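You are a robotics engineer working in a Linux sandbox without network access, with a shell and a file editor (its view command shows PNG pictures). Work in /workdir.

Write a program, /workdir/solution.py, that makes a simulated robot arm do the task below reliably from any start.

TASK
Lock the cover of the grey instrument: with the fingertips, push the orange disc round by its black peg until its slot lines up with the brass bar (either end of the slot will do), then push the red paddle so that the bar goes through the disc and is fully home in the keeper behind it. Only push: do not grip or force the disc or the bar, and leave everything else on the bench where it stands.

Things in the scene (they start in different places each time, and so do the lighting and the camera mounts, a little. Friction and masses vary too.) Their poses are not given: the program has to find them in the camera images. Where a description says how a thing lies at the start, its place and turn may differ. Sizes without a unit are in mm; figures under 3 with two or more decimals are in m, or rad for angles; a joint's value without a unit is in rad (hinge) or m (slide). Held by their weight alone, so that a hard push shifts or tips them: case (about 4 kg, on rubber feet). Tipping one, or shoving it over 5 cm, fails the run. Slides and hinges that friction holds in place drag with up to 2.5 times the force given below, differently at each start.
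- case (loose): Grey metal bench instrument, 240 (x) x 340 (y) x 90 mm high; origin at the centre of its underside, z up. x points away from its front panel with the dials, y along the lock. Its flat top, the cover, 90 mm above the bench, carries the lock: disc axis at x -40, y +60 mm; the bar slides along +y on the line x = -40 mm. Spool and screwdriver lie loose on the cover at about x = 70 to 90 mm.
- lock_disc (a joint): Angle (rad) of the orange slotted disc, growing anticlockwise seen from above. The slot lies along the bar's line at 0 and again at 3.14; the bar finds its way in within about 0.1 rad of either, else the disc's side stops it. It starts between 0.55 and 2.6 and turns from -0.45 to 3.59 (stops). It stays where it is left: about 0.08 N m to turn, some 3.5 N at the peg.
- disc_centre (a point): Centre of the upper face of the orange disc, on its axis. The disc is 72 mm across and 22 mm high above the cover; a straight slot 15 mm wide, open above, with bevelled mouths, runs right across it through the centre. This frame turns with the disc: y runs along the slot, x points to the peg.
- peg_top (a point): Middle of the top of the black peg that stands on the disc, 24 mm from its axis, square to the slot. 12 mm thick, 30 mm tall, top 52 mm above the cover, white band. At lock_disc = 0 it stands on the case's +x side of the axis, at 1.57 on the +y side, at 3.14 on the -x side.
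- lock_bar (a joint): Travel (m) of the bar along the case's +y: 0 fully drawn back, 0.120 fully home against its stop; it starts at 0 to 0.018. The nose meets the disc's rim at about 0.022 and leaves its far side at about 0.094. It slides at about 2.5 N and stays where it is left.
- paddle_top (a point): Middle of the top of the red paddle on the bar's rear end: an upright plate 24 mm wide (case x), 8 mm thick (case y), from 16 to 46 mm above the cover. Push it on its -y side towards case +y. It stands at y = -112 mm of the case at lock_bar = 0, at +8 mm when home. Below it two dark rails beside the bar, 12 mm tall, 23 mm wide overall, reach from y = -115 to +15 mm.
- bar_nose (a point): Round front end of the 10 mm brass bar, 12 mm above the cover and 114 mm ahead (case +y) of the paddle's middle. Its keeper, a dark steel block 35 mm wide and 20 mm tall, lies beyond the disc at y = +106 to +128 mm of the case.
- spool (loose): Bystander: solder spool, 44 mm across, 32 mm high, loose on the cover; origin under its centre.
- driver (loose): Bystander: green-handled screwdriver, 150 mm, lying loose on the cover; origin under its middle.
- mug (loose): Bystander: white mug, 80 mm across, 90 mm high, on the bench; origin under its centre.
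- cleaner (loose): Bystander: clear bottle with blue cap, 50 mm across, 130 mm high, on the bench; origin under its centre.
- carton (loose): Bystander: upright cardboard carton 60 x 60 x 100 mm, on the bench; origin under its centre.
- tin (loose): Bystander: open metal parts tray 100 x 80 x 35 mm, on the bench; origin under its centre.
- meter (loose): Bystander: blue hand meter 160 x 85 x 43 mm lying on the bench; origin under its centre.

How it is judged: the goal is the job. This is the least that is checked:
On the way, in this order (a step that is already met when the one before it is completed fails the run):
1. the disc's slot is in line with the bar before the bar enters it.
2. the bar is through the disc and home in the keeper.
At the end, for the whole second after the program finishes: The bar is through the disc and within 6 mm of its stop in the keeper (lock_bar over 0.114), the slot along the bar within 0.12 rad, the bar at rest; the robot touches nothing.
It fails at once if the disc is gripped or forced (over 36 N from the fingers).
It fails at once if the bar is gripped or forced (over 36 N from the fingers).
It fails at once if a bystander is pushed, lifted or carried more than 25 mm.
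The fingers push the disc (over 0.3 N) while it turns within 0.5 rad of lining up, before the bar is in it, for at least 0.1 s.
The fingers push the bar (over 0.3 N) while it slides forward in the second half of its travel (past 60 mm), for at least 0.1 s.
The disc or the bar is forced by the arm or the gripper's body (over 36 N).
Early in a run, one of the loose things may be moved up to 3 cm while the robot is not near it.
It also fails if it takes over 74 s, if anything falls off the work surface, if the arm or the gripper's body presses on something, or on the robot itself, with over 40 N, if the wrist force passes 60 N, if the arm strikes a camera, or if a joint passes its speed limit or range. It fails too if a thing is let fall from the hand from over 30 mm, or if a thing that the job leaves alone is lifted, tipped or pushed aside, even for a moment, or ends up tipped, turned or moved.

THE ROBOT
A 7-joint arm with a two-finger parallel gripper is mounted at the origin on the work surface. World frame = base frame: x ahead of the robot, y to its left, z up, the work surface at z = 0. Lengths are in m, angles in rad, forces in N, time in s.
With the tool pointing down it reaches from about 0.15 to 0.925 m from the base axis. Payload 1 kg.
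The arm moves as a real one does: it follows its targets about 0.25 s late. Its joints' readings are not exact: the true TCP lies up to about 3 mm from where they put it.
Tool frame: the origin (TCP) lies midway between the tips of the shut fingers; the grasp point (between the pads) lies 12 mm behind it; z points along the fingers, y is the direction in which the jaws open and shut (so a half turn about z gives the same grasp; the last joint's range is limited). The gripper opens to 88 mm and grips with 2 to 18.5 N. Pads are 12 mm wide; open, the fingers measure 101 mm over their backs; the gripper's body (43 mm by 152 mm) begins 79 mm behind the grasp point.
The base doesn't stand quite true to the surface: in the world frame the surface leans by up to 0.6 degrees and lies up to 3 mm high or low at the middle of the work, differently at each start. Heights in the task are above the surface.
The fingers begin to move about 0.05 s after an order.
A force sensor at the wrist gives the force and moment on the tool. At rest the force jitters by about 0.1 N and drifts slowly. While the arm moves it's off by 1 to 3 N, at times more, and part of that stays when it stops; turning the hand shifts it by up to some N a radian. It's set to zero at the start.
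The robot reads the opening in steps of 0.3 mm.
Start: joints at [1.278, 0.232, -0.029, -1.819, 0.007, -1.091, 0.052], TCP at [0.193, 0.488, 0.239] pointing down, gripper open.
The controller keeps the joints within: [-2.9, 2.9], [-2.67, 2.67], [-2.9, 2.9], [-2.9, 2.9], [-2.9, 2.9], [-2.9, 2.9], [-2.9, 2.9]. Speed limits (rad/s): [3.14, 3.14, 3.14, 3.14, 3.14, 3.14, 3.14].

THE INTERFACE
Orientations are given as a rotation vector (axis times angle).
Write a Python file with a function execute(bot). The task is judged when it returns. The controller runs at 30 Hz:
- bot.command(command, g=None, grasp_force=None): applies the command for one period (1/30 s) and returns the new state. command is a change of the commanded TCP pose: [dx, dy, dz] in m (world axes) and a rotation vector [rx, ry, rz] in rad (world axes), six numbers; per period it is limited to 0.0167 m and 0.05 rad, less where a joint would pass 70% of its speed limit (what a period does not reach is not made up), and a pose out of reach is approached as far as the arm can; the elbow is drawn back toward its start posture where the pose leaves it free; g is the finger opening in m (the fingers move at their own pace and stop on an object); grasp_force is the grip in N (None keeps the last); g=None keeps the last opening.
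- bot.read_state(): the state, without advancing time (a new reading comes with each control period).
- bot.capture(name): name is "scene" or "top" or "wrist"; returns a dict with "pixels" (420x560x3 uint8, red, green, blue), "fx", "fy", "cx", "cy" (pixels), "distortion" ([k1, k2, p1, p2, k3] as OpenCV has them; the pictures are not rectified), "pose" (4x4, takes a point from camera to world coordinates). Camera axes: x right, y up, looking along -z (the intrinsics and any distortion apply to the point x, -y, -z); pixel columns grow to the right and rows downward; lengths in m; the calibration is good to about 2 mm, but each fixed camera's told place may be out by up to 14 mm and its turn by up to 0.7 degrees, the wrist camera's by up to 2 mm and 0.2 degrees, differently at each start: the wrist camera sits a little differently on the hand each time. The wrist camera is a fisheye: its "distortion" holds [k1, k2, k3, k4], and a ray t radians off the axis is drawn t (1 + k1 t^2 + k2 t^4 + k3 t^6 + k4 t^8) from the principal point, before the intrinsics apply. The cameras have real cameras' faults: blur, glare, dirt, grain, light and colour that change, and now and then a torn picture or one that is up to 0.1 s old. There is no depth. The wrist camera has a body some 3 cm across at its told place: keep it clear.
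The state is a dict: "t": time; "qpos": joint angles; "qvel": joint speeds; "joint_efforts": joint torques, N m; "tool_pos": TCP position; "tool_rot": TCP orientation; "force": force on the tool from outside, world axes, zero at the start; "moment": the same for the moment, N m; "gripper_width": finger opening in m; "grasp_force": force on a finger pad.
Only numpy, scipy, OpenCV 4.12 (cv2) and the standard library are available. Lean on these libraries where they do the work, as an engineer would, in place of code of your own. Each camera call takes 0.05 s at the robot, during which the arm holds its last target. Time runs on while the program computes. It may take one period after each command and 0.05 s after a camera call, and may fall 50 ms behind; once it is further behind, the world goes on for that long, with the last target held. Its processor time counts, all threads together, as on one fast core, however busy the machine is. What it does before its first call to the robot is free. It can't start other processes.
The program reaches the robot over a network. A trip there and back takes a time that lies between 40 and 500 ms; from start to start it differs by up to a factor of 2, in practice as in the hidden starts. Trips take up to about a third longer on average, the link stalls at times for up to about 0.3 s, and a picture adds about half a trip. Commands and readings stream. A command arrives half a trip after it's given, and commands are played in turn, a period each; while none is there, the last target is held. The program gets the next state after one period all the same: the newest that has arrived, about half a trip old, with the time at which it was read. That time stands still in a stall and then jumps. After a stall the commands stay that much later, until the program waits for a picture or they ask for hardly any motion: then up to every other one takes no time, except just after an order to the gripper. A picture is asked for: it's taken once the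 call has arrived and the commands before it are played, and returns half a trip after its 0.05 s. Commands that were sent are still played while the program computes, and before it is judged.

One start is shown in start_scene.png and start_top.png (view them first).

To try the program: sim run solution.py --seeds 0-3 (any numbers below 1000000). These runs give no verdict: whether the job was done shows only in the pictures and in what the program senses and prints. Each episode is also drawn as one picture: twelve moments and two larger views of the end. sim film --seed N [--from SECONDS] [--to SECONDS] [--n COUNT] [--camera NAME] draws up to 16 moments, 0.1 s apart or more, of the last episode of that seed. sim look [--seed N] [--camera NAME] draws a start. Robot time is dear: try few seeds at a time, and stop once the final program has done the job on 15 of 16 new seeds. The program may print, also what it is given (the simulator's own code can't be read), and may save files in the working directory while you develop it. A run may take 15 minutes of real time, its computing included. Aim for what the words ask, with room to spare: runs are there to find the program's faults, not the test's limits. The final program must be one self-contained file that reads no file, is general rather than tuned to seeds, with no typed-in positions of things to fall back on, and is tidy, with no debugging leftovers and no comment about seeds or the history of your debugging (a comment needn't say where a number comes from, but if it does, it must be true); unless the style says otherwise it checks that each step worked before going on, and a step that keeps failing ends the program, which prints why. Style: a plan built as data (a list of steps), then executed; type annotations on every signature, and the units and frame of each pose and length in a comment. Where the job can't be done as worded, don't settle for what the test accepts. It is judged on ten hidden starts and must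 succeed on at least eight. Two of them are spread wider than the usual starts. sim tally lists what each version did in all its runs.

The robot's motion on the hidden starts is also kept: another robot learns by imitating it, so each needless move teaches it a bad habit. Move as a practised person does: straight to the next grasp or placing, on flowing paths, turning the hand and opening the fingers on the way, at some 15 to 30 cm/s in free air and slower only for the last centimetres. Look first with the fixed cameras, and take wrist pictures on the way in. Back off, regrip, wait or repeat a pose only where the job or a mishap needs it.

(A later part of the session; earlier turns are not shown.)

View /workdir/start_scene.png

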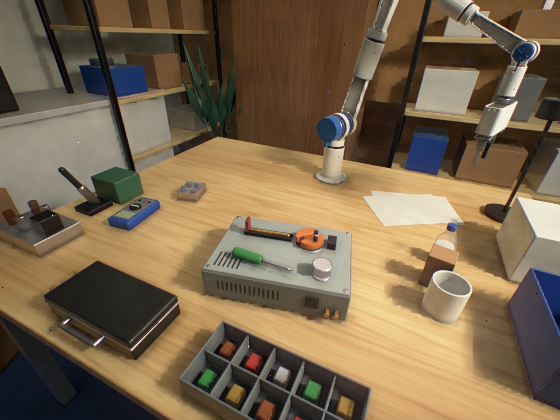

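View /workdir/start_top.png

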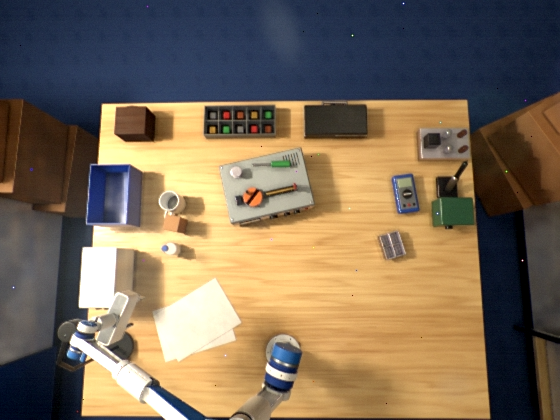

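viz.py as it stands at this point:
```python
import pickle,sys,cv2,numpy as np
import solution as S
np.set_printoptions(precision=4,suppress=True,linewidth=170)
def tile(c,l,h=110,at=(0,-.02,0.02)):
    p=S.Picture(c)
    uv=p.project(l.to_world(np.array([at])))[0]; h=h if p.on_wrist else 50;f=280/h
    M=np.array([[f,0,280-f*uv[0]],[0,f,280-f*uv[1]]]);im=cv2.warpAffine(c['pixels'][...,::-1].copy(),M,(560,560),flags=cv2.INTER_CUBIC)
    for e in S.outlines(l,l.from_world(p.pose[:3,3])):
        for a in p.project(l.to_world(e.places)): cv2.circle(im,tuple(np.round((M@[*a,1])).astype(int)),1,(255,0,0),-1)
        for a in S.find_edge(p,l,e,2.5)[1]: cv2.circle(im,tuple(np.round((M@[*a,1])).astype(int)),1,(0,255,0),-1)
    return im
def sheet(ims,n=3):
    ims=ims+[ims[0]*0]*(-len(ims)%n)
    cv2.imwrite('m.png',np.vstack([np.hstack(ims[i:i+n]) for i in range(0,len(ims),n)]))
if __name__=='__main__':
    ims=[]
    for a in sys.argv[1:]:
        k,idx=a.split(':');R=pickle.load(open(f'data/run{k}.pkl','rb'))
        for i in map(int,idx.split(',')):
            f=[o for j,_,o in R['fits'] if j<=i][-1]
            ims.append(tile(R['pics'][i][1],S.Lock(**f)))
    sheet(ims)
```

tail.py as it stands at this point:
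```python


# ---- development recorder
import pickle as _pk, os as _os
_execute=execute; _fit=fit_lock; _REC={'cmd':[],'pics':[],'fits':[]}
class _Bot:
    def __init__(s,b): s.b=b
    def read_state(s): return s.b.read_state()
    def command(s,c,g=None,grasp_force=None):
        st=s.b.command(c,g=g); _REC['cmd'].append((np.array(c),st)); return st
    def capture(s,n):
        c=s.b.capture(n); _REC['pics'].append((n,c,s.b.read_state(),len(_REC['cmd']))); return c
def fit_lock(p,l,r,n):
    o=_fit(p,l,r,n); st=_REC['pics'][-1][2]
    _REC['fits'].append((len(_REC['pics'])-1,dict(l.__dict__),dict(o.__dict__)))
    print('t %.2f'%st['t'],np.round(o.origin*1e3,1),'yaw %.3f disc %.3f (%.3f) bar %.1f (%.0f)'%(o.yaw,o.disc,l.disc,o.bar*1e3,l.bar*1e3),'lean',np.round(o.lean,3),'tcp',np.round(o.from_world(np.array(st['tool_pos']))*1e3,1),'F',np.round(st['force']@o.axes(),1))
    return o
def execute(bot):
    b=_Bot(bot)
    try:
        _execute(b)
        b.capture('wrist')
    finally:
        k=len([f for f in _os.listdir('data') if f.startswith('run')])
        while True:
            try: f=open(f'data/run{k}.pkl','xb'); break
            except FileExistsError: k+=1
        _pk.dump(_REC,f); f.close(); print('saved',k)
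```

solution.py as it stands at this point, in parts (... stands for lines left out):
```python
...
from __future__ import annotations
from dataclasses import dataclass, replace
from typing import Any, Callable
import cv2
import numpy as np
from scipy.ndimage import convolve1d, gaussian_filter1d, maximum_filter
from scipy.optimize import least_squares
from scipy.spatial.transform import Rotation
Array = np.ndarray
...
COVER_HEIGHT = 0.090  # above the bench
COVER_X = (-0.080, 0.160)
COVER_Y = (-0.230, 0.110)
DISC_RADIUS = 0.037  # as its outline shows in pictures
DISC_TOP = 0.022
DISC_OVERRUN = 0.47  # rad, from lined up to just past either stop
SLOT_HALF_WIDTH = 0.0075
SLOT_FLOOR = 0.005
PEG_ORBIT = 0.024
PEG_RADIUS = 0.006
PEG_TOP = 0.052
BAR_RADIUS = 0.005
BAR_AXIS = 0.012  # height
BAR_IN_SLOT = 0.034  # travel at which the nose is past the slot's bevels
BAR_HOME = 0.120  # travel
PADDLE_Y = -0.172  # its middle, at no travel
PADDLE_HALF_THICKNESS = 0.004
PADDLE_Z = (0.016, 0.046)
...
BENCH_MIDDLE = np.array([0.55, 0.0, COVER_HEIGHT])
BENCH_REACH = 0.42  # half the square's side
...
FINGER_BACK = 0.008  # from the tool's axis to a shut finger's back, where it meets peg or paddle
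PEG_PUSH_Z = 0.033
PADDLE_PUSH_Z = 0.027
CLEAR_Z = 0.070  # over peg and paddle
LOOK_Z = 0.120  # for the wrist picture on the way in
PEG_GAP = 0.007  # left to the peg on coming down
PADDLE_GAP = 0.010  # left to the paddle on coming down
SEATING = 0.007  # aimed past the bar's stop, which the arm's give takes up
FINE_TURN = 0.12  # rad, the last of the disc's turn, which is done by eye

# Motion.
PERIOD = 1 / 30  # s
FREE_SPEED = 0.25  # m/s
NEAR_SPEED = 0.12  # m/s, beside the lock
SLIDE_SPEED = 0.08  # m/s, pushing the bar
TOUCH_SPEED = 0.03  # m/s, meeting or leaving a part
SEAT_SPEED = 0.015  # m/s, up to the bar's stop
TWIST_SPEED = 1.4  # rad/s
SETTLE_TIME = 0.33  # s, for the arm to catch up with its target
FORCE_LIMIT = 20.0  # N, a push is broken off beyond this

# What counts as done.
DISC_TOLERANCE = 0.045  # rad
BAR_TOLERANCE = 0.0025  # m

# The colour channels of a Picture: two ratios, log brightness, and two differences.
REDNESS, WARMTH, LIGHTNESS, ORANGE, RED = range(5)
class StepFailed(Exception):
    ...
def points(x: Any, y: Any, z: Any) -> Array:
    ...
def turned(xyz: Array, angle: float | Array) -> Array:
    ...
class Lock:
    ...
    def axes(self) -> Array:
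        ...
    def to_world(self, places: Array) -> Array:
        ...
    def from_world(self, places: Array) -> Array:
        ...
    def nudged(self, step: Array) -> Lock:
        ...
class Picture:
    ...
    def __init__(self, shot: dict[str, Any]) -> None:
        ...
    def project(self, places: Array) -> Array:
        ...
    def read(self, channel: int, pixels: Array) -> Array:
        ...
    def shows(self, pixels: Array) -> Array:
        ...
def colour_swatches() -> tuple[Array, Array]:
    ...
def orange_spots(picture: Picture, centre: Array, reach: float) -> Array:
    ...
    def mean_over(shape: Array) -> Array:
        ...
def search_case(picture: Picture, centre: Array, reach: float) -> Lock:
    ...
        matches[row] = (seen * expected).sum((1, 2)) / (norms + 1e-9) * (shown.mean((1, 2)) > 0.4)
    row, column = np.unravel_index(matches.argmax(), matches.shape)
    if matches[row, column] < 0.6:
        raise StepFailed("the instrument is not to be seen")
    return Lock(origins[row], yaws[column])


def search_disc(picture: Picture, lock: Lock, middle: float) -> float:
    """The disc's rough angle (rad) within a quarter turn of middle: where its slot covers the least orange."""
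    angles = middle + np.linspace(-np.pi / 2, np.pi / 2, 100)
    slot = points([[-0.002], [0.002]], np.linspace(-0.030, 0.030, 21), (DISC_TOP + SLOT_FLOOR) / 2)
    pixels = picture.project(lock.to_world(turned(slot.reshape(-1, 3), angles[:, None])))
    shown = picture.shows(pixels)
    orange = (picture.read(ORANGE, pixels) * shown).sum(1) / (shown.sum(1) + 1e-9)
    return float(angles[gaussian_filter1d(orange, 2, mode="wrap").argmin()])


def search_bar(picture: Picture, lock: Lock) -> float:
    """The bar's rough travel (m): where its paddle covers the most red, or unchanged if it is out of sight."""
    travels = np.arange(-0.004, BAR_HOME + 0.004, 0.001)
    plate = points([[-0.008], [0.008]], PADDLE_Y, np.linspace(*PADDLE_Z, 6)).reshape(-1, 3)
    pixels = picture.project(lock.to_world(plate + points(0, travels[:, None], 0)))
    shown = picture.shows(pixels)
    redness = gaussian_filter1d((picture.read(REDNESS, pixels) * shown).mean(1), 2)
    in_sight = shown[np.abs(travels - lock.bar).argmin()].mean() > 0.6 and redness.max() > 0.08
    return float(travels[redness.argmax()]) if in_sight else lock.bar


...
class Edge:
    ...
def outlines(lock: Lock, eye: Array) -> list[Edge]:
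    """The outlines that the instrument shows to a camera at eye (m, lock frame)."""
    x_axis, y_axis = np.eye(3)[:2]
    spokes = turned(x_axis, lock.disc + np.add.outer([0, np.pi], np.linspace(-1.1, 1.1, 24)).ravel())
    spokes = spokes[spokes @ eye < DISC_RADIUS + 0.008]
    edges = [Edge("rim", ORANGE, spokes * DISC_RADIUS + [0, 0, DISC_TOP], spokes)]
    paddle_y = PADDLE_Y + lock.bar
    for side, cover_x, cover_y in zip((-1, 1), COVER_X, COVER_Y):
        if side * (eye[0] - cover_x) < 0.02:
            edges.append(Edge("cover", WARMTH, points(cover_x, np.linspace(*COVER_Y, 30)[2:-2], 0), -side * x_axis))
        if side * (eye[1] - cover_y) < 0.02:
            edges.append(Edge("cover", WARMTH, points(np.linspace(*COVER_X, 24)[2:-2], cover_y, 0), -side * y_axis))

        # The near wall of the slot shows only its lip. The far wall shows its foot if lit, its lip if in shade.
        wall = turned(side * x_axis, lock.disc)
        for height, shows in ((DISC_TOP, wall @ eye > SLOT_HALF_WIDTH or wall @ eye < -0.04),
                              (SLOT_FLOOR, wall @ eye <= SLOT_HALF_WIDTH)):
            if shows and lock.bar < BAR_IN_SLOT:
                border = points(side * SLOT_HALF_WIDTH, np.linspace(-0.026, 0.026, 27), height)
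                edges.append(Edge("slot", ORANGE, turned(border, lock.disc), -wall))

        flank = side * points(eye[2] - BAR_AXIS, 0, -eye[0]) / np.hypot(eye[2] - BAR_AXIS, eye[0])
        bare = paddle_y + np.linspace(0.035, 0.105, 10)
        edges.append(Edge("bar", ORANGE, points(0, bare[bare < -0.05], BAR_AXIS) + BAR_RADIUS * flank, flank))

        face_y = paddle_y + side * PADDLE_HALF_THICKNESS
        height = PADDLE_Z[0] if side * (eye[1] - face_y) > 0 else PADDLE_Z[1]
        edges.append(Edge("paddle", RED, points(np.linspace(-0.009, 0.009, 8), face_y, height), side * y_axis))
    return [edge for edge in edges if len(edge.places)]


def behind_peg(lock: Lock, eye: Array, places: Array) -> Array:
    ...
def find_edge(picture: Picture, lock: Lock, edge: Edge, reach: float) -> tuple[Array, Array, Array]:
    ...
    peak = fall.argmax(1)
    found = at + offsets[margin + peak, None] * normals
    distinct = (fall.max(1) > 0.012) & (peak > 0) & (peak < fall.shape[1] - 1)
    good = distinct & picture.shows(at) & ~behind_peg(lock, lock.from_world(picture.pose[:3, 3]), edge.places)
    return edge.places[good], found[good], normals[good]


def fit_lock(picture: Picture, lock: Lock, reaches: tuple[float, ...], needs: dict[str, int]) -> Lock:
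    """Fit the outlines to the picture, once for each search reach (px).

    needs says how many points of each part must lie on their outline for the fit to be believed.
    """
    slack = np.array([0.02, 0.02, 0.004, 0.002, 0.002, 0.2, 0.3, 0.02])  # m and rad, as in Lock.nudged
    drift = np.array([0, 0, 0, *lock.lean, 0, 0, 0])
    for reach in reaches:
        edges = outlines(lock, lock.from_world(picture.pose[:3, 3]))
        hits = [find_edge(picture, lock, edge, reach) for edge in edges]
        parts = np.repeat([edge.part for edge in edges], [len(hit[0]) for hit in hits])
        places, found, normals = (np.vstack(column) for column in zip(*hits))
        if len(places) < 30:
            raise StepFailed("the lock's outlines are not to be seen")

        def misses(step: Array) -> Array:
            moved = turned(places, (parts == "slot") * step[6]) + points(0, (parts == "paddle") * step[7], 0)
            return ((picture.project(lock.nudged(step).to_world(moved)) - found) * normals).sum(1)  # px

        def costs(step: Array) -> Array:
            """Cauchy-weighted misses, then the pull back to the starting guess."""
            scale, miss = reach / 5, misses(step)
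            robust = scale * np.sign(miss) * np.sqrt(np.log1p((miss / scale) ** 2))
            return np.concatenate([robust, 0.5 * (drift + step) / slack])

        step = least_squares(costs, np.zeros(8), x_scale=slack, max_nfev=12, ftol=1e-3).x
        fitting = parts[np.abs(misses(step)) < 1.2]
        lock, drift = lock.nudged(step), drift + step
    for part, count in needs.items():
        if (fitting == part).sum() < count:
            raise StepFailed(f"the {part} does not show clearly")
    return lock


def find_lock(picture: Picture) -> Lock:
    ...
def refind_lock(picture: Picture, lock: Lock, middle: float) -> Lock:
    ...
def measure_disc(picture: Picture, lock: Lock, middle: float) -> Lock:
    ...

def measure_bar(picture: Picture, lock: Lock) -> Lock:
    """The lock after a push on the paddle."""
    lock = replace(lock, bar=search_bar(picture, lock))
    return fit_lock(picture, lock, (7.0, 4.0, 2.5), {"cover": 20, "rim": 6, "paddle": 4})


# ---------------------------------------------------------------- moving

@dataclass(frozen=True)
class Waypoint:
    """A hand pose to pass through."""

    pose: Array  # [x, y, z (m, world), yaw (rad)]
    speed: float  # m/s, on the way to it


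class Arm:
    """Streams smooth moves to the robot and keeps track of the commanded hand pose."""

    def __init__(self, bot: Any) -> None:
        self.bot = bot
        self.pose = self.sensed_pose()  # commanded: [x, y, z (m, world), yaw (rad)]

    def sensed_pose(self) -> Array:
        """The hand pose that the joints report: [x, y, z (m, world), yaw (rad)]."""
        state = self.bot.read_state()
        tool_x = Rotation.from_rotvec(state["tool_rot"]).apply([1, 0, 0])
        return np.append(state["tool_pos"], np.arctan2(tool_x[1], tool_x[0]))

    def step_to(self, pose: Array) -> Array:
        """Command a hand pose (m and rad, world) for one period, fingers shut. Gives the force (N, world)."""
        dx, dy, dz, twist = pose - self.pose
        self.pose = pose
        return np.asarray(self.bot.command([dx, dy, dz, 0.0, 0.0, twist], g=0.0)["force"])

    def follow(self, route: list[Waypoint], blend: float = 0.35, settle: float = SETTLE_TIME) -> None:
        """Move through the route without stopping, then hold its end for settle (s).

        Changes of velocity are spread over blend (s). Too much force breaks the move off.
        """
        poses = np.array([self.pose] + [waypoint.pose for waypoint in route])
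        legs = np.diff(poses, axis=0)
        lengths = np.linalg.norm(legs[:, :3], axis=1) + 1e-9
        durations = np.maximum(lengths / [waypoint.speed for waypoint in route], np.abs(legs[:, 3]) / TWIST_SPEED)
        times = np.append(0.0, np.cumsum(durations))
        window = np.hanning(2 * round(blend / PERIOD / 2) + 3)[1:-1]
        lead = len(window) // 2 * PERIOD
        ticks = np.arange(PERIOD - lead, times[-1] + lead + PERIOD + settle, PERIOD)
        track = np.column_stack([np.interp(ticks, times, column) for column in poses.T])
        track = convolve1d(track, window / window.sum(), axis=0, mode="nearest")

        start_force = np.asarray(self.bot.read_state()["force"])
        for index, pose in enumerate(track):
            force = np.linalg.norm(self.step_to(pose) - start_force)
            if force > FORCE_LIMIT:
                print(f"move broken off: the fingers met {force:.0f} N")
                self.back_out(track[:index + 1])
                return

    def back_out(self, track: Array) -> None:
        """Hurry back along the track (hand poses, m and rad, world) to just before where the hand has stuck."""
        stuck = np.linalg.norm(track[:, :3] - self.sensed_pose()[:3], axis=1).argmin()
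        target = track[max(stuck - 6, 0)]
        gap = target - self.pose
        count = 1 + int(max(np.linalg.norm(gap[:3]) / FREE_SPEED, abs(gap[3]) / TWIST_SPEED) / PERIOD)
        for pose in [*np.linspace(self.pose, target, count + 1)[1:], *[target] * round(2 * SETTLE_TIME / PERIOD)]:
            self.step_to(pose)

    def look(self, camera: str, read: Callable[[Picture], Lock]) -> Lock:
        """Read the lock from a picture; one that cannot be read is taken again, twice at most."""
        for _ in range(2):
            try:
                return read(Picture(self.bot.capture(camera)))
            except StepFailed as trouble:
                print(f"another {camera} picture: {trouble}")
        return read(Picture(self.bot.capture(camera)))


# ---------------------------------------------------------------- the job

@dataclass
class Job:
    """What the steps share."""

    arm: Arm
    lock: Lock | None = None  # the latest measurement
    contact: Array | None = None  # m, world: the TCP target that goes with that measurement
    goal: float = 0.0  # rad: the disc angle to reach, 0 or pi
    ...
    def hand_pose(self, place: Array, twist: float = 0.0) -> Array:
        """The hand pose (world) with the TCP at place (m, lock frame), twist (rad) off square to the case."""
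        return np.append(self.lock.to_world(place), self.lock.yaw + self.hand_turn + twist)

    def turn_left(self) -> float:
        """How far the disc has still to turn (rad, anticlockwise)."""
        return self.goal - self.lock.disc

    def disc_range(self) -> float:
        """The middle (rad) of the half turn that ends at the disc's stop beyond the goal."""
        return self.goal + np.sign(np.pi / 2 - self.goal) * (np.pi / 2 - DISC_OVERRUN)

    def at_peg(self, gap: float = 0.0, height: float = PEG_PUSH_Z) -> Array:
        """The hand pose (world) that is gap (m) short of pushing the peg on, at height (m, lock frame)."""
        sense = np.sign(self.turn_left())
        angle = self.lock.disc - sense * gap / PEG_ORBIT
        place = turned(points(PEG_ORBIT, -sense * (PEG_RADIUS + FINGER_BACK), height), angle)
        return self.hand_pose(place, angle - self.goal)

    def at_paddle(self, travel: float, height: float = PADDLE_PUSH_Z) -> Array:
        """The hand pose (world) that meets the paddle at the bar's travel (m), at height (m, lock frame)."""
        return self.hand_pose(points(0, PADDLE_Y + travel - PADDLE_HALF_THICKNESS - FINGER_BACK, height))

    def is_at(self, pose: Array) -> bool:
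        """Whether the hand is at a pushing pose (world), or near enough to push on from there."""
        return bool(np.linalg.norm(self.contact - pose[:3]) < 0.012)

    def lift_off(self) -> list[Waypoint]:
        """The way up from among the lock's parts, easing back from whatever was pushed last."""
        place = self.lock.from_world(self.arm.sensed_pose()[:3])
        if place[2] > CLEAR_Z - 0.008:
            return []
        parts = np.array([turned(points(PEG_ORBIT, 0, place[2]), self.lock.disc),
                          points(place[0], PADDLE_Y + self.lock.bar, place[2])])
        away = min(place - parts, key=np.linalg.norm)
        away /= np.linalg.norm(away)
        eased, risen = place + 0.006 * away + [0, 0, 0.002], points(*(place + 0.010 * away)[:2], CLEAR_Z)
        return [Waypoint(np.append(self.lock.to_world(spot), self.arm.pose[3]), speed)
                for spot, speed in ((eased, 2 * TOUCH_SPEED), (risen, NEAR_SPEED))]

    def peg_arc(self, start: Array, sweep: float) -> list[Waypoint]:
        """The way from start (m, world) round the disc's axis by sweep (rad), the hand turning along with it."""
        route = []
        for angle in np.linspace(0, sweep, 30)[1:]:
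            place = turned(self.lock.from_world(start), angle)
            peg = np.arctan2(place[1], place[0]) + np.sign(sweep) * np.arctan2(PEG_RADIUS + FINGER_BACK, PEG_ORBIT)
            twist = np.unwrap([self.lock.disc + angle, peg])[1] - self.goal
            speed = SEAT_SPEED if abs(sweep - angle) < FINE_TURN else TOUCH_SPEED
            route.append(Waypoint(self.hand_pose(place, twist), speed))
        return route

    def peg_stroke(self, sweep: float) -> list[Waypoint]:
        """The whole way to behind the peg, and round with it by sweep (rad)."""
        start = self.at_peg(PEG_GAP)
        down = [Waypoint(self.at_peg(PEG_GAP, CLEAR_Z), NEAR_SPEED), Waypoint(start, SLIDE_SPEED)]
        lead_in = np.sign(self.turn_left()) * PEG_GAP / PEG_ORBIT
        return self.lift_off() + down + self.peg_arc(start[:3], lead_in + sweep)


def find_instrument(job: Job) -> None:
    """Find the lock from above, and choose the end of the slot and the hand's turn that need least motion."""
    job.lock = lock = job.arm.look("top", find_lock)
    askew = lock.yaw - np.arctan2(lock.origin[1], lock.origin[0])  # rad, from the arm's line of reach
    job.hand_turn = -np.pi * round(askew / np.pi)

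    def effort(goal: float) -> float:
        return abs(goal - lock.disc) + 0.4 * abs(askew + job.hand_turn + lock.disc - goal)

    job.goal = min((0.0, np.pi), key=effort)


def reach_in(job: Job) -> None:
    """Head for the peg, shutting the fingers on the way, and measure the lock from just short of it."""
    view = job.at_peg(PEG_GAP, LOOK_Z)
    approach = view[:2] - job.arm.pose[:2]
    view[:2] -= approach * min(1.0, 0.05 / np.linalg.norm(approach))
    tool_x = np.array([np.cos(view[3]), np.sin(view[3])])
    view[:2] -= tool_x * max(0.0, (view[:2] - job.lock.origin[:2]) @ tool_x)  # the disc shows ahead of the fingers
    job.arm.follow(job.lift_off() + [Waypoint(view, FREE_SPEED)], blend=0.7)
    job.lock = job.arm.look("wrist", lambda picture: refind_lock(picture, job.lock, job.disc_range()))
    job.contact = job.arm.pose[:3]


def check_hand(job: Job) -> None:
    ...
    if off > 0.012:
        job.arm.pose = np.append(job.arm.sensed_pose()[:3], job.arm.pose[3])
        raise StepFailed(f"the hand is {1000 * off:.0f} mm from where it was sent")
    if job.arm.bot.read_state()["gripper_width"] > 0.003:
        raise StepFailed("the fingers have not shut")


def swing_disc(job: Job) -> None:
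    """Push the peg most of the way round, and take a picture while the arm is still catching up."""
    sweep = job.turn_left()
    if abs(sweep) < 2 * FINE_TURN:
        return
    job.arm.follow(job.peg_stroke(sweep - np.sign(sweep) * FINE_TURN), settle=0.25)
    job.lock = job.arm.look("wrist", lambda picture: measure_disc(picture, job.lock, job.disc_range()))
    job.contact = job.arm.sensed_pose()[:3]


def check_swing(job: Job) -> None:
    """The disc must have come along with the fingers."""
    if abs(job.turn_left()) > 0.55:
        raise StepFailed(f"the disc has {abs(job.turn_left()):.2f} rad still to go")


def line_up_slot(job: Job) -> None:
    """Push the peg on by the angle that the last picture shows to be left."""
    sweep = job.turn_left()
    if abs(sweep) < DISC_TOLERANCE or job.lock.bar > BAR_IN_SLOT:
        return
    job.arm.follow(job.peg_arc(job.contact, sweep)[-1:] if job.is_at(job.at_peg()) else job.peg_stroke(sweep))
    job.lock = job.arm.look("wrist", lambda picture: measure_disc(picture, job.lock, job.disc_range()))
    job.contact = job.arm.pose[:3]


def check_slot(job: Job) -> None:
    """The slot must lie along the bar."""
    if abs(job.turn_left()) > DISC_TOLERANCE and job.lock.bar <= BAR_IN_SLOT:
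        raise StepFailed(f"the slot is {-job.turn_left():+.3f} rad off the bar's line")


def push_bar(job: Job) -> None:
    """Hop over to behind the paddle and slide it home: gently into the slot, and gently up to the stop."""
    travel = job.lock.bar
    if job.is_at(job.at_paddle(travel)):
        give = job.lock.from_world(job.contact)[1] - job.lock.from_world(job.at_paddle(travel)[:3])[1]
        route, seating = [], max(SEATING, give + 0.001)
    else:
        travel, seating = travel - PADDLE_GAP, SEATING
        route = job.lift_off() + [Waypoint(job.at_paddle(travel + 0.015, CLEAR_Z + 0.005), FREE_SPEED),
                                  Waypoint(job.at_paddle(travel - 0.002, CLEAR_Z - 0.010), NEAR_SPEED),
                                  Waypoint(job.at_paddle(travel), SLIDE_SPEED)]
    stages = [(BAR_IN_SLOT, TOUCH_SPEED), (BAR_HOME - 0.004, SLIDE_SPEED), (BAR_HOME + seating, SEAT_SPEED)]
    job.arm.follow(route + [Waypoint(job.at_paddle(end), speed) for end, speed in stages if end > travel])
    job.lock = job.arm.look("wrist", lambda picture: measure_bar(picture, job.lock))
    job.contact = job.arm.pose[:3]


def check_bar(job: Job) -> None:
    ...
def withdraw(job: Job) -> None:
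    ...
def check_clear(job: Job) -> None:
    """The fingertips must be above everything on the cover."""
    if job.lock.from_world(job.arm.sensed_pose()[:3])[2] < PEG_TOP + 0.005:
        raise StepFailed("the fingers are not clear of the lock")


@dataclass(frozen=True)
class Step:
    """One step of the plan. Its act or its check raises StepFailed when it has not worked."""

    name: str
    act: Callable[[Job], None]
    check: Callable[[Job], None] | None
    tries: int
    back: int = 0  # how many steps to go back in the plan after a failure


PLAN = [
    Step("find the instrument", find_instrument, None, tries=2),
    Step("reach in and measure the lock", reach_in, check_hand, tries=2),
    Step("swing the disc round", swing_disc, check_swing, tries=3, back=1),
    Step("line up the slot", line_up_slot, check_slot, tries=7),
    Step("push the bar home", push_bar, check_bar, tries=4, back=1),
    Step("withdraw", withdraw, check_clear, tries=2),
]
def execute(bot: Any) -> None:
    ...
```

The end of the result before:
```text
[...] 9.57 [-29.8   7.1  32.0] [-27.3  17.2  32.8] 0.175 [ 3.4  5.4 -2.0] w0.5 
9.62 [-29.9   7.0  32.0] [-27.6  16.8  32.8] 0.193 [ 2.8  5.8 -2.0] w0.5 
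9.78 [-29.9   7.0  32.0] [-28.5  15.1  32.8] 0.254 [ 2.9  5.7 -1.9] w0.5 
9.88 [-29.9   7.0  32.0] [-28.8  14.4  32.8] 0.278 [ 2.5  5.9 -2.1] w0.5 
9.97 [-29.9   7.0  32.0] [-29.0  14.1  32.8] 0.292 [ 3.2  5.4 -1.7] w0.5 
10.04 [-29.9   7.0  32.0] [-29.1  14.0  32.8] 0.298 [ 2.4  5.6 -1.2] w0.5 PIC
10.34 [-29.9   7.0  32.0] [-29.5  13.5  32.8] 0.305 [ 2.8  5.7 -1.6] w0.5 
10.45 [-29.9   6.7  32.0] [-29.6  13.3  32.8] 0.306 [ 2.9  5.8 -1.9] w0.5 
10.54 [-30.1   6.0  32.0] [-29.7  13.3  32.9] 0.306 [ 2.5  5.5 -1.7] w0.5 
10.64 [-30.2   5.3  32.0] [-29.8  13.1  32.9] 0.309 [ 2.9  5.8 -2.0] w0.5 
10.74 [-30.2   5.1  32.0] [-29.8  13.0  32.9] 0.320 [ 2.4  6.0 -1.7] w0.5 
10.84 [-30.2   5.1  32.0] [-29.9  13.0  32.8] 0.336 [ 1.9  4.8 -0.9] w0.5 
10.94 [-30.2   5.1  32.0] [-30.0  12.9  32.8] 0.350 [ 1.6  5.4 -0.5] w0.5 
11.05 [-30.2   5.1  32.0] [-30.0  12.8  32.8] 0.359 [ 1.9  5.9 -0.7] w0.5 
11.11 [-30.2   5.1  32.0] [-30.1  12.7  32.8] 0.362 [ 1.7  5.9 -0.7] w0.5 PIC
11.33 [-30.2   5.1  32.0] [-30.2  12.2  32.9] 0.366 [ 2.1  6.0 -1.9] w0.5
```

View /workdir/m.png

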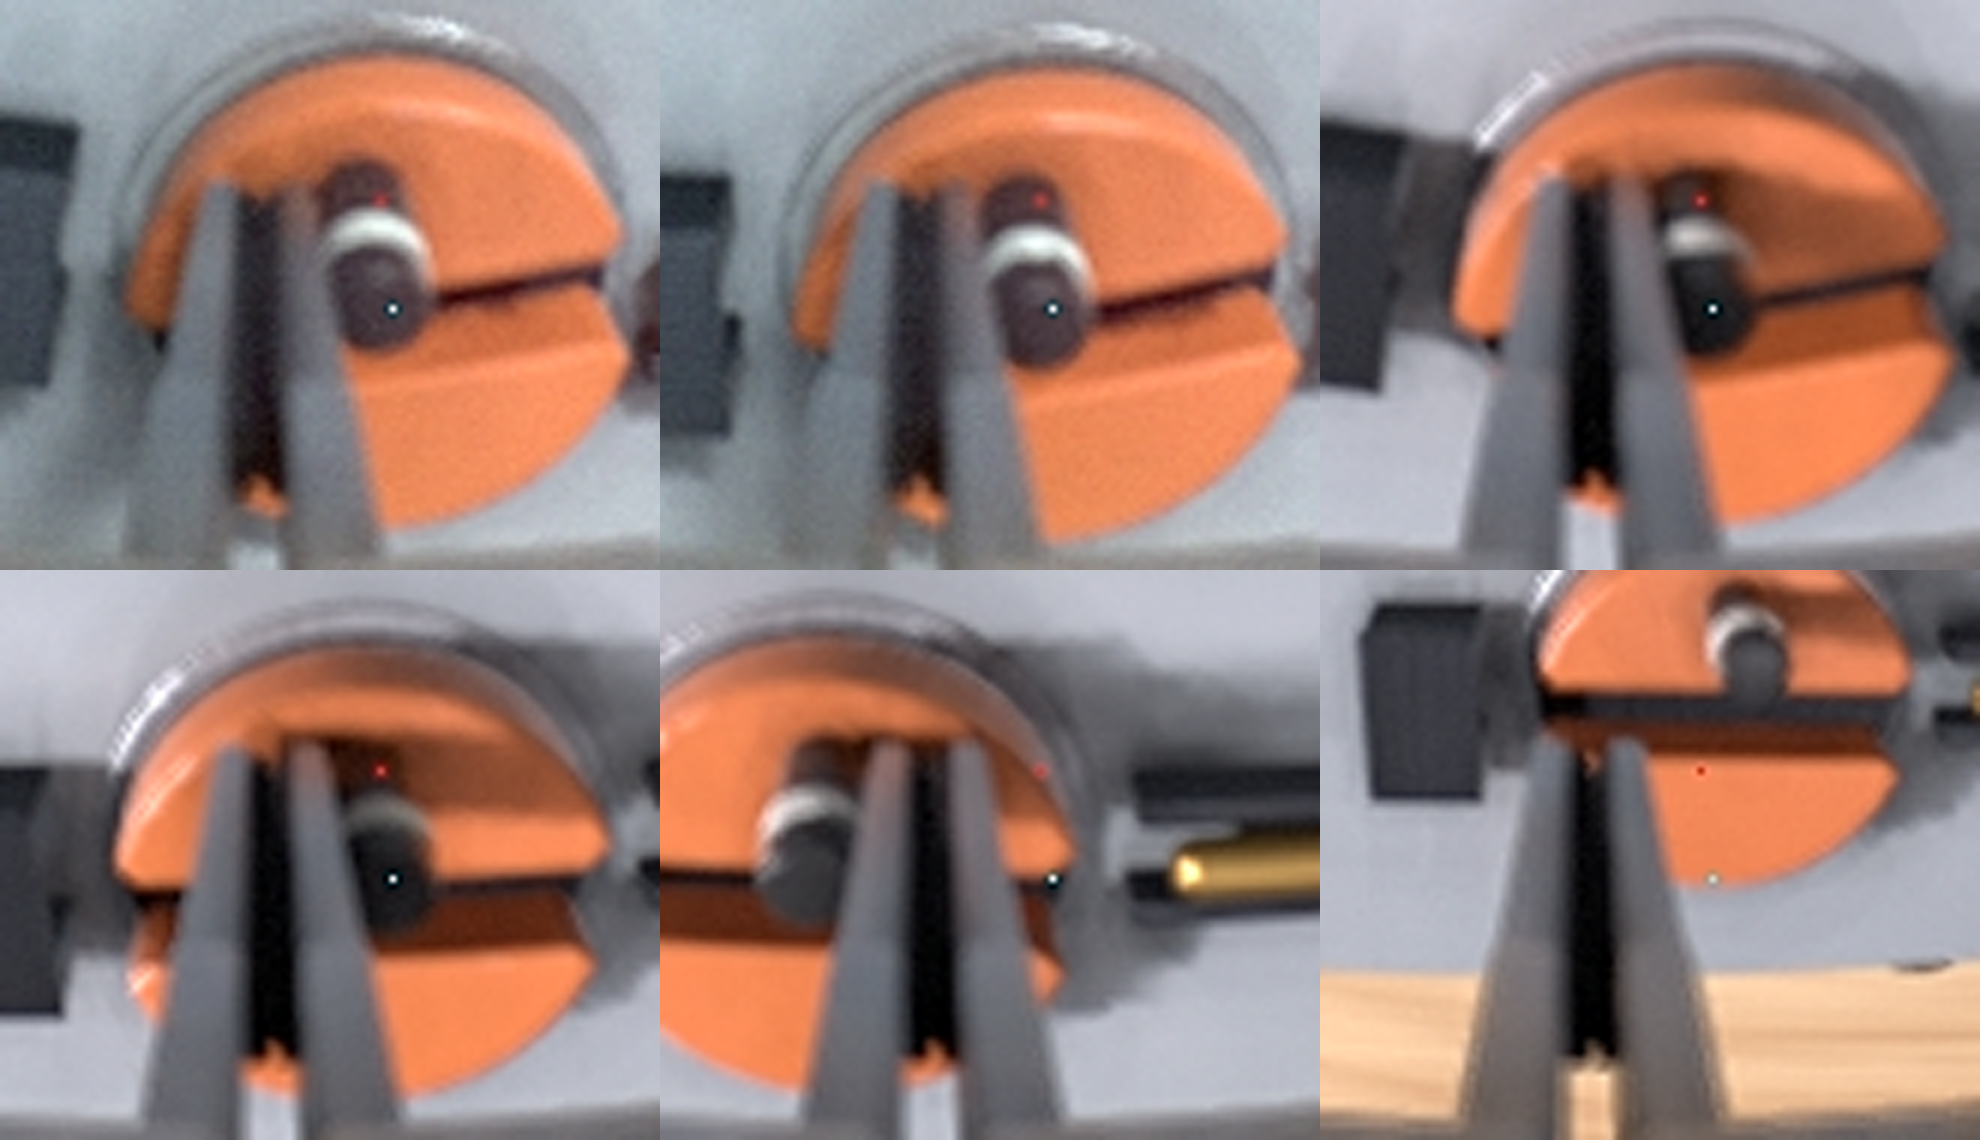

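```bash
cd /workdir; python3 - <<'E'
s=open('solution.py').read()
def rep(a,b):
    global s
    assert s.count(a)==1,(s.count(a),a)
    s=s.replace(a,b)
def between(a,b,new):
    global s
    i=s.index(a);j=s.index(b,i);s=s[:i]+new+s[j:]
between('def search_disc(','def search_bar(','''def search_disc(picture: Picture, lock: Lock, span: float) -> float:
    """The disc's rough angle (rad), within span (rad) of lock.disc: where its slot covers the least orange."""
    angles = lock.disc + np.arange(-span, span, 0.02)
    slot = points([[-0.001], [0.001]], np.linspace(-0.030, 0.030, 31), (DISC_TOP + SLOT_FLOOR) / 2)
    pixels = picture.project(lock.to_world(turned(slot.reshape(-1, 3), angles[:, None])))
    shown = picture.shows(pixels)
    orange = (picture.read(ORANGE, pixels) * shown).sum(1) / (shown.sum(1) + 1e-9)
    return float(angles[gaussian_filter1d(orange, 2).argmin()])


''')
rep("np.linspace(-0.026, 0.026, 27), height)","np.linspace(-0.028, 0.028, 41), height)")
between('def fit_lock(','# ---------------------------------------------------------------- moving','''def fit_once(picture: Picture, lock: Lock, reach: float) -> tuple[Lock, Array]:
    """Move the lock onto the outlines found within reach (px). Also gives the part of each point that fits.

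    Each edge of the slot may shift sideways, so that only its slope sets the disc's angle: rounded lips
    and blur displace these edges, which would pass for a turn when the fingers hide one end of the slot.
    """
    edges = outlines(lock, lock.from_world(picture.pose[:3, 3]))
    hits = [find_edge(picture, lock, edge, reach) for edge in edges]
    owners = np.repeat(np.arange(len(edges)), [len(hit[0]) for hit in hits])
    places, found, normals = (np.vstack(column) for column in zip(*hits))
    if len(places) < 30:
        raise StepFailed("the lock's outlines are not to be seen")
    edge_parts = np.array([edge.part for edge in edges])
    parts = edge_parts[owners]
    shifting = owners[:, None] == np.flatnonzero(edge_parts == "slot")

    # The unknowns are a step as in Lock.nudged (m and rad), then the shifts of the slot's edges (px).
    slack = np.array([0.02, 0.02, 0.004, 0.002, 0.002, 0.2, 0.3, 0.02] + [2.0] * shifting.shape[1])
    preferred = np.zeros(len(slack))
    preferred[3:5] = np.negative(lock.lean)

    def misses(step: Array) -> Array:
        """How far (px) each point lies from its outline."""
        moved = turned(places, (parts == "slot") * step[6]) + points(0, (parts == "paddle") * step[7], 0)
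        return ((picture.project(lock.nudged(step).to_world(moved)) - found) * normals).sum(1) + shifting @ step[8:]

    def costs(step: Array) -> Array:
        """The misses under a Cauchy loss, and a weak pull towards a level case and no change."""
        scale, miss = reach / 5, misses(step)
        robust = scale * np.sign(miss) * np.sqrt(np.log1p((miss / scale) ** 2))
        return np.concatenate([robust, 0.5 * (step - preferred) / slack])

    best = least_squares(costs, np.zeros(len(slack)), x_scale=slack, max_nfev=15, ftol=1e-4).x
    return lock.nudged(best), parts[np.abs(misses(best)) < 1.2]


def fit_lock(picture: Picture, lock: Lock, needs: dict[str, int]) -> Lock:
    """Fit the lock to the picture, coarse to fine. needs is the least count of fitting points for each part."""
    for reach in (6.0, 4.0, 3.0) if picture.on_wrist else (3.0, 2.0):  # px
        lock, fitting = fit_once(picture, lock, reach)
    for part, count in needs.items():
        if (fitting == part).sum() < count:
            raise StepFailed(f"the {part} does not show clearly")
    return lock


def measure_disc(picture: Picture, lock: Lock, span: float) -> Lock:
    """The lock, given its rough pose and its disc's angle to within span (rad)."""
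    lock = replace(lock, disc=search_disc(picture, lock, span), bar=search_bar(picture, lock))
    return fit_lock(picture, lock, {"cover": 20, "rim": 6, "slot": 18})


def measure_bar(picture: Picture, lock: Lock) -> Lock:
    """The lock, given its rough pose and its disc's angle."""
    return fit_lock(picture, replace(lock, bar=search_bar(picture, lock)), {"cover": 20, "rim": 6, "paddle": 4})


def find_lock(picture: Picture) -> Lock:
    """The lock as it stands at the start, anywhere on the bench."""
    return measure_disc(picture, replace(search_case(picture, BENCH_MIDDLE, BENCH_REACH), disc=np.pi / 2), 1.3)


def refind_lock(picture: Picture, lock: Lock, goal: float) -> Lock:
    """The lock, which may have been moved, its disc in the half turn that ends at the stop beyond goal (rad)."""
    found = search_case(picture, np.append(lock.origin[:2], COVER_HEIGHT), 0.08)
    yaw = float(np.unwrap([lock.yaw, found.yaw])[1])
    middle = goal + np.sign(np.pi / 2 - goal) * (np.pi / 2 - DISC_OVERRUN)
    return measure_disc(picture, Lock(found.origin, yaw, middle, lock.bar), np.pi / 2)


''')
between('    def disc_range(','    def at_peg(','')
rep("refind_lock(picture, job.lock, job.disc_range()))\n    job.contact = job.arm.pose[:3]\n","refind_lock(picture, job.lock, job.goal))\n    job.arm.tare()\n")
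rep("    contact: Array | None = None  # m, world: the TCP target that goes with that measurement\n","    creep: float = 0.0  # m: how much further the fingers were yet to go when it was made\n")
rep('''[x, y, z (m, world), yaw (rad)]

    def sensed_pose''','''[x, y, z (m, world), yaw (rad)]
        self.force_zero = np.zeros(3)  # N, world

    def tare(self) -> None:
        """Take the present force for none. The hand must be free."""
        self.force_zero = np.asarray(self.bot.read_state()["force"])

    def sensed_pose''')
rep('''    def step_to(self, pose: Array) -> Array:
        """Command a hand pose (m and rad, world) for one period, fingers shut. Gives the force (N, world)."""''','''    def step_to(self, pose: Array) -> float:
        """Command a hand pose (m and rad, world) for one period, fingers shut. Gives the force on them (N)."""''')
rep('''        return np.asarray(self.bot.command([dx, dy, dz, 0.0, 0.0, twist], g=0.0)["force"])''','''        state = self.bot.command([dx, dy, dz, 0.0, 0.0, twist], g=0.0)
        return float(np.linalg.norm(state["force"] - self.force_zero))''')
rep('''        start_force = np.asarray(self.bot.read_state()["force"])
''','')
rep("force = np.linalg.norm(self.step_to(pose) - start_force)","force = self.step_to(pose)")
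rep("FORCE_LIMIT = 20.0","FORCE_LIMIT = 22.0")
rep("SEATING = 0.007 ","SEATING = 0.006 ")
rep("FINE_TURN = 0.12 ","FINE_TURN = 0.10 ")
between('    def at_peg(','    def at_paddle(','''    def at_peg(self, angle: float, lead: float = 0.0, height: float = PEG_PUSH_Z) -> Array:
        """The hand pose (world) that meets the peg at the disc's angle (rad) to push it towards the goal.

        It lies lead (m) further on in the direction of the push, at height (m, lock frame).
        """
        behind = np.sign(self.turn_left()) * (PEG_RADIUS + FINGER_BACK - lead)
        return self.hand_pose(turned(points(PEG_ORBIT, -behind, height), angle), angle - self.goal)

''')
between('    def is_at(','    def lift_off(','''    def is_at(self, pose: Array) -> bool:
        """Whether the fingers are at a pushing pose (world), or near enough to push on from there."""
        return bool(np.linalg.norm(self.arm.sensed_pose()[:3] - pose[:3]) < 0.008)

    def lead(self, pose: Array) -> float:
        """How far (m) the commanded TCP lies from a hand pose (world), along that pose's jaw axis."""
        return float((self.arm.pose - pose)[:2] @ [-np.sin(pose[3]), np.cos(pose[3])]) * np.cos(self.hand_turn)

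''')
between('    def peg_arc(','def find_instrument(','''    def peg_entry(self, height: float) -> Array:
        """The hand pose (world) over the place where the fingers come down behind the peg, at height (m, lock frame)."""
        return self.at_peg(self.lock.disc, -PEG_GAP, height)

    def peg_stroke(self, end: float) -> list[Waypoint]:
        """The way down behind the peg and round with it to the disc's angle end (rad), the hand turning along."""
        down = [Waypoint(self.peg_entry(CLEAR_Z), NEAR_SPEED), Waypoint(self.peg_entry(PEG_PUSH_Z), SLIDE_SPEED)]
        arc = [Waypoint(self.at_peg(angle), SEAT_SPEED if abs(end - angle) < FINE_TURN else TOUCH_SPEED)
               for angle in np.linspace(self.lock.disc, end, 30)]
        return self.lift_off() + down + arc


''')
rep("view = job.at_peg(PEG_GAP, LOOK_Z)","view = job.peg_entry(LOOK_Z)")
between('def swing_disc(','def check_swing(','''def look_past_fingers(job: Job) -> None:
    """Measure the disc with the fingers still at the peg or, failing that, from above."""
    x, y, _ = job.lock.from_world(job.arm.sensed_pose()[:3])
    pushed_to = np.arctan2(y, x) + np.sign(job.turn_left()) * np.arctan2(PEG_RADIUS + FINGER_BACK, PEG_ORBIT)
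    expected = replace(job.lock, disc=float(np.unwrap([job.goal, pushed_to])[1]))
    try:
        job.lock = job.arm.look("wrist", lambda picture: measure_disc(picture, expected, 0.3))
    except StepFailed as trouble:
        print(f"looking from above: {trouble}")
        reach_in(job)


def swing_disc(job: Job) -> None:
    """Push the peg most of the way round."""
    if abs(job.turn_left()) < 2 * FINE_TURN:
        return
    job.arm.follow(job.peg_stroke(job.goal - np.sign(job.turn_left()) * FINE_TURN), settle=0.5)
    look_past_fingers(job)
    job.creep = min(0.001, np.linalg.norm((job.arm.pose - job.arm.sensed_pose())[:2]))


''')
between('def line_up_slot(','def check_slot(','''def line_up_slot(job: Job) -> None:
    """Push the peg on by what the last picture shows to be left, allowing for the arm's give."""
    if abs(job.turn_left()) < DISC_TOLERANCE or job.lock.bar > BAR_IN_SLOT:
        return
    touch = job.at_peg(job.lock.disc)
    if job.is_at(touch):
        forward = np.sign(job.turn_left()) * np.cos(job.goal)
        give = forward * job.lead(touch) - job.creep
        job.arm.follow([Waypoint(job.at_peg(job.goal, give), SEAT_SPEED)], settle=0.4)
    else:
        job.arm.follow(job.peg_stroke(job.goal), settle=0.5)
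    job.creep = 0.0
    look_past_fingers(job)


''')
rep('''        give = job.lock.from_world(job.contact)[1] - job.lock.from_world(job.at_paddle(travel)[:3])[1]
        route, seating = [], max(SEATING, give + 0.001)''','''        route, seating = [], max(SEATING, job.lead(job.at_paddle(travel)) + 0.001)''')
rep('''measure_bar(picture, job.lock))
    job.contact = job.arm.pose[:3]
''','''measure_bar(picture, job.lock))
''')
rep("tries=3, back=1)","tries=3)")
open('solution.py','w').write(s)
t=open('tail.py').read().replace("def fit_lock(p,l,r,n):","def fit_lock(p,l,n):").replace("_fit(p,l,r,n)","_fit(p,l,n)")
open('tail.py','w').write(t)
E
cat > t4.py <<'E'
from viz import *
from dataclasses import replace
import time
for k in map(int,sys.argv[1:]):
    R=pickle.load(open(f'data/run{k}.pkl','rb'));print('run',k)
    l=S.find_lock(S.Picture(R['pics'][0][1]));goal=0 if l.disc<1.5 else np.pi;print('top',l.disc,l.bar)
    l=S.refind_lock(S.Picture(R['pics'][1][1]),l,goal);print('look',l.disc,l.bar)
    for i,(n,c,st,_) in enumerate(R['pics']):
        if i<2: continue
        x,y,z=l.from_world(np.array(st['tool_pos']))
        if y<-.04: continue
        sense=-np.sign(y)*np.cos(goal); e=np.unwrap([goal,np.arctan2(y,x)+sense*np.arctan2(14,24)])[1]
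        if z>.06:e=goal
        try:
            t=time.process_time();p=S.Picture(c);o=S.measure_disc(p,replace(l,disc=e),.3);t=time.process_time()-t
            f=S.fit_once(p,o,3)[1]
            x,y,z=o.from_world(np.array(st['tool_pos']));e2=np.unwrap([goal,np.arctan2(y,x)+sense*np.arcsin(.014/np.hypot(x,y))])[1]
            print(i,'z%.0f exp %.3f coarse %.3f fit %.3f contact %.3f'%(z*1e3,e,S.search_disc(p,replace(l,disc=e),.3),o.disc,e2),{str(a):int((f==a).sum()) for a in sorted(set(f))},'%.2fs'%t)
        except S.StepFailed as ex: print(i,ex)
E
OMP_NUM_THREADS=1 python3 t4.py 6 7 5 4 3
```

```text
run 6
top 0.761561441340735 0.0064756938659669356
look 0.7415070704649261 0.0033678788194943477
2 z31 exp 0.184 coarse 0.204 fit 0.317 contact 0.234 {'bar': 18, 'cover': 60, 'paddle': 9, 'rim': 9, 'slot': 44} 0.04s
3 z32 exp -0.119 coarse -0.199 fit -0.038 contact -0.038 {'bar': 11, 'cover': 62, 'paddle': 14, 'rim': 7, 'slot': 38} 0.04s
4 z33 exp -0.036 coarse 0.144 fit -0.004 contact -0.032 {'bar': 16, 'cover': 58, 'paddle': 14, 'rim': 9, 'slot': 38} 0.03s
5 z34 exp 0.005 coarse -0.175 fit -0.043 contact 0.067 {'bar': 18, 'cover': 57, 'paddle': 15, 'rim': 8, 'slot': 35} 0.03s
6 z33 exp -0.042 coarse 0.138 fit -0.003 contact -0.027 {'bar': 17, 'cover': 59, 'paddle': 10, 'rim': 9, 'slot': 38} 0.03s
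7 z34 exp -0.011 coarse -0.171 fit -0.036 contact 0.050 {'bar': 17, 'cover': 60, 'paddle': 13, 'rim': 7, 'slot': 34} 0.04s
8 z33 exp -0.040 coarse 0.140 fit -0.005 contact -0.029 {'bar': 14, 'cover': 55, 'paddle': 10, 'rim': 9, 'slot': 38} 0.03s
9 z34 exp -0.009 coarse -0.169 fit -0.036 contact 0.055 {'bar': 10, 'cover': 63, 'paddle': 13, 'rim': 7, 'slot': 35} 0.04s
10 z97 exp 0.000 coarse -0.020 fit -0.033 contact 0.401 {'bar': 10, 'cover': 66, 'paddle': 16, 'rim': 14, 'slot': 97} 0.04s
run 7
top 1.1921351681046082 0.004191727170346686
look 1.1835981086810914 0.004191727170346686
2 z31 exp 0.242 coarse 0.322 fit 0.334 contact 0.264 {'bar': 9, 'cover': 60, 'paddle': 11, 'rim': 9, 'slot': 27} 0.03s
3 z29 exp 0.117 coarse 0.217 fit 0.235 contact 0.165 {'bar': 6, 'cover': 62, 'paddle': 12, 'rim': 10, 'slot': 28} 0.04s
4 z29 exp 0.110 coarse 0.210 fit 0.231 contact 0.155 {'bar': 10, 'cover': 60, 'paddle': 11, 'rim': 9, 'slot': 24} 0.04s
5 z29 exp 0.108 coarse 0.208 fit 0.223 contact 0.154 {'bar': 9, 'cover': 61, 'paddle': 12, 'rim': 9, 'slot': 22} 0.04s
6 the slot does not show clearly
7 z32 exp 0.088 coarse 0.168 fit 0.176 contact 0.127 {'bar': 8, 'cover': 63, 'paddle': 10, 'rim': 9, 'slot': 23} 0.04s
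8 the slot does not show clearly
9 the slot does not show clearly
10 z32 exp 0.064 coarse 0.124 fit 0.142 contact 0.096 {'bar': 6, 'cover': 63, 'paddle': 12, 'rim': 8, 'slot': 19} 0.04s
11 the slot does not show clearly
12 z32 exp 0.063 coarse 0.123 fit 0.140 contact 0.091 {'bar': 7, 'cover': 62, 'paddle': 13, 'rim': 9, 'slot': 18} 0.04s
13 z32 exp 0.055 coarse 0.115 fit 0.131 contact 0.085 {'bar': 5, 'cover': 64, 'paddle': 12, 'rim': 8, 'slot': 17} 0.04s
14 the slot does not show clearly
15 the slot does not show clearly
16 the slot does not show clearly
17 z32 exp 0.041 coarse 0.101 fit 0.106 contact 0.069 {'bar': 7, 'cover': 62, 'paddle': 12, 'rim': 8, 'slot': 18} 0.04s
18 z97 exp 0.000 coarse 0.120 fit 0.104 contact -0.032 {'bar': 10, 'cover': 86, 'paddle': 12, 'rim': 9, 'slot': 33} 0.04s
run 5
top 1.7746904898767217 0.015239293479195332
look 1.783572112481454 0.009529416890653251
2 z32 exp 2.831 coarse 2.691 fit 2.685 contact 2.702 {'bar': 18, 'cover': 64, 'paddle': 16, 'rim': 20, 'slot': 105} 0.04s
3 z33 exp 3.098 coarse 2.898 fit 2.895 contact 2.948 {'bar': 19, 'cover': 66, 'paddle': 16, 'rim': 23, 'slot': 111} 0.04s
4 z32 exp 3.307 coarse 3.067 fit 3.083 contact 3.157 {'bar': 20, 'cover': 64, 'paddle': 16, 'rim': 24, 'slot': 121} 0.04s
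5 z32 exp 3.353 coarse 3.093 fit 3.114 contact 3.199 {'bar': 20, 'cover': 64, 'paddle': 16, 'rim': 25, 'slot': 122} 0.04s
run 4
top 1.7745717612376868 0.010104547280795835
look 1.795033199321024 0.003824388180818562
2 z34 exp 2.927 coarse 2.887 fit 2.890 contact 2.912 {'bar': 15, 'cover': 67, 'paddle': 16, 'rim': 19, 'slot': 102} 0.04s
3 z34 exp 3.161 coarse 3.141 fit 3.142 contact 3.161 {'bar': 20, 'cover': 68, 'paddle': 16, 'rim': 22, 'slot': 102} 0.04s
run 3
top 2.1957544808123233 0.015492993732268133
look 2.2156621480312855 0.012906122238914972
2 z32 exp 2.912 coarse 2.792 fit 2.774 contact 2.812 {'bar': 13, 'cover': 68, 'paddle': 16, 'rim': 22, 'slot': 110} 0.05s
3 z34 exp 3.259 coarse 3.179 fit 3.163 contact 3.167 {'bar': 18, 'cover': 68, 'paddle': 16, 'rim': 22, 'slot': 102} 0.04s
```

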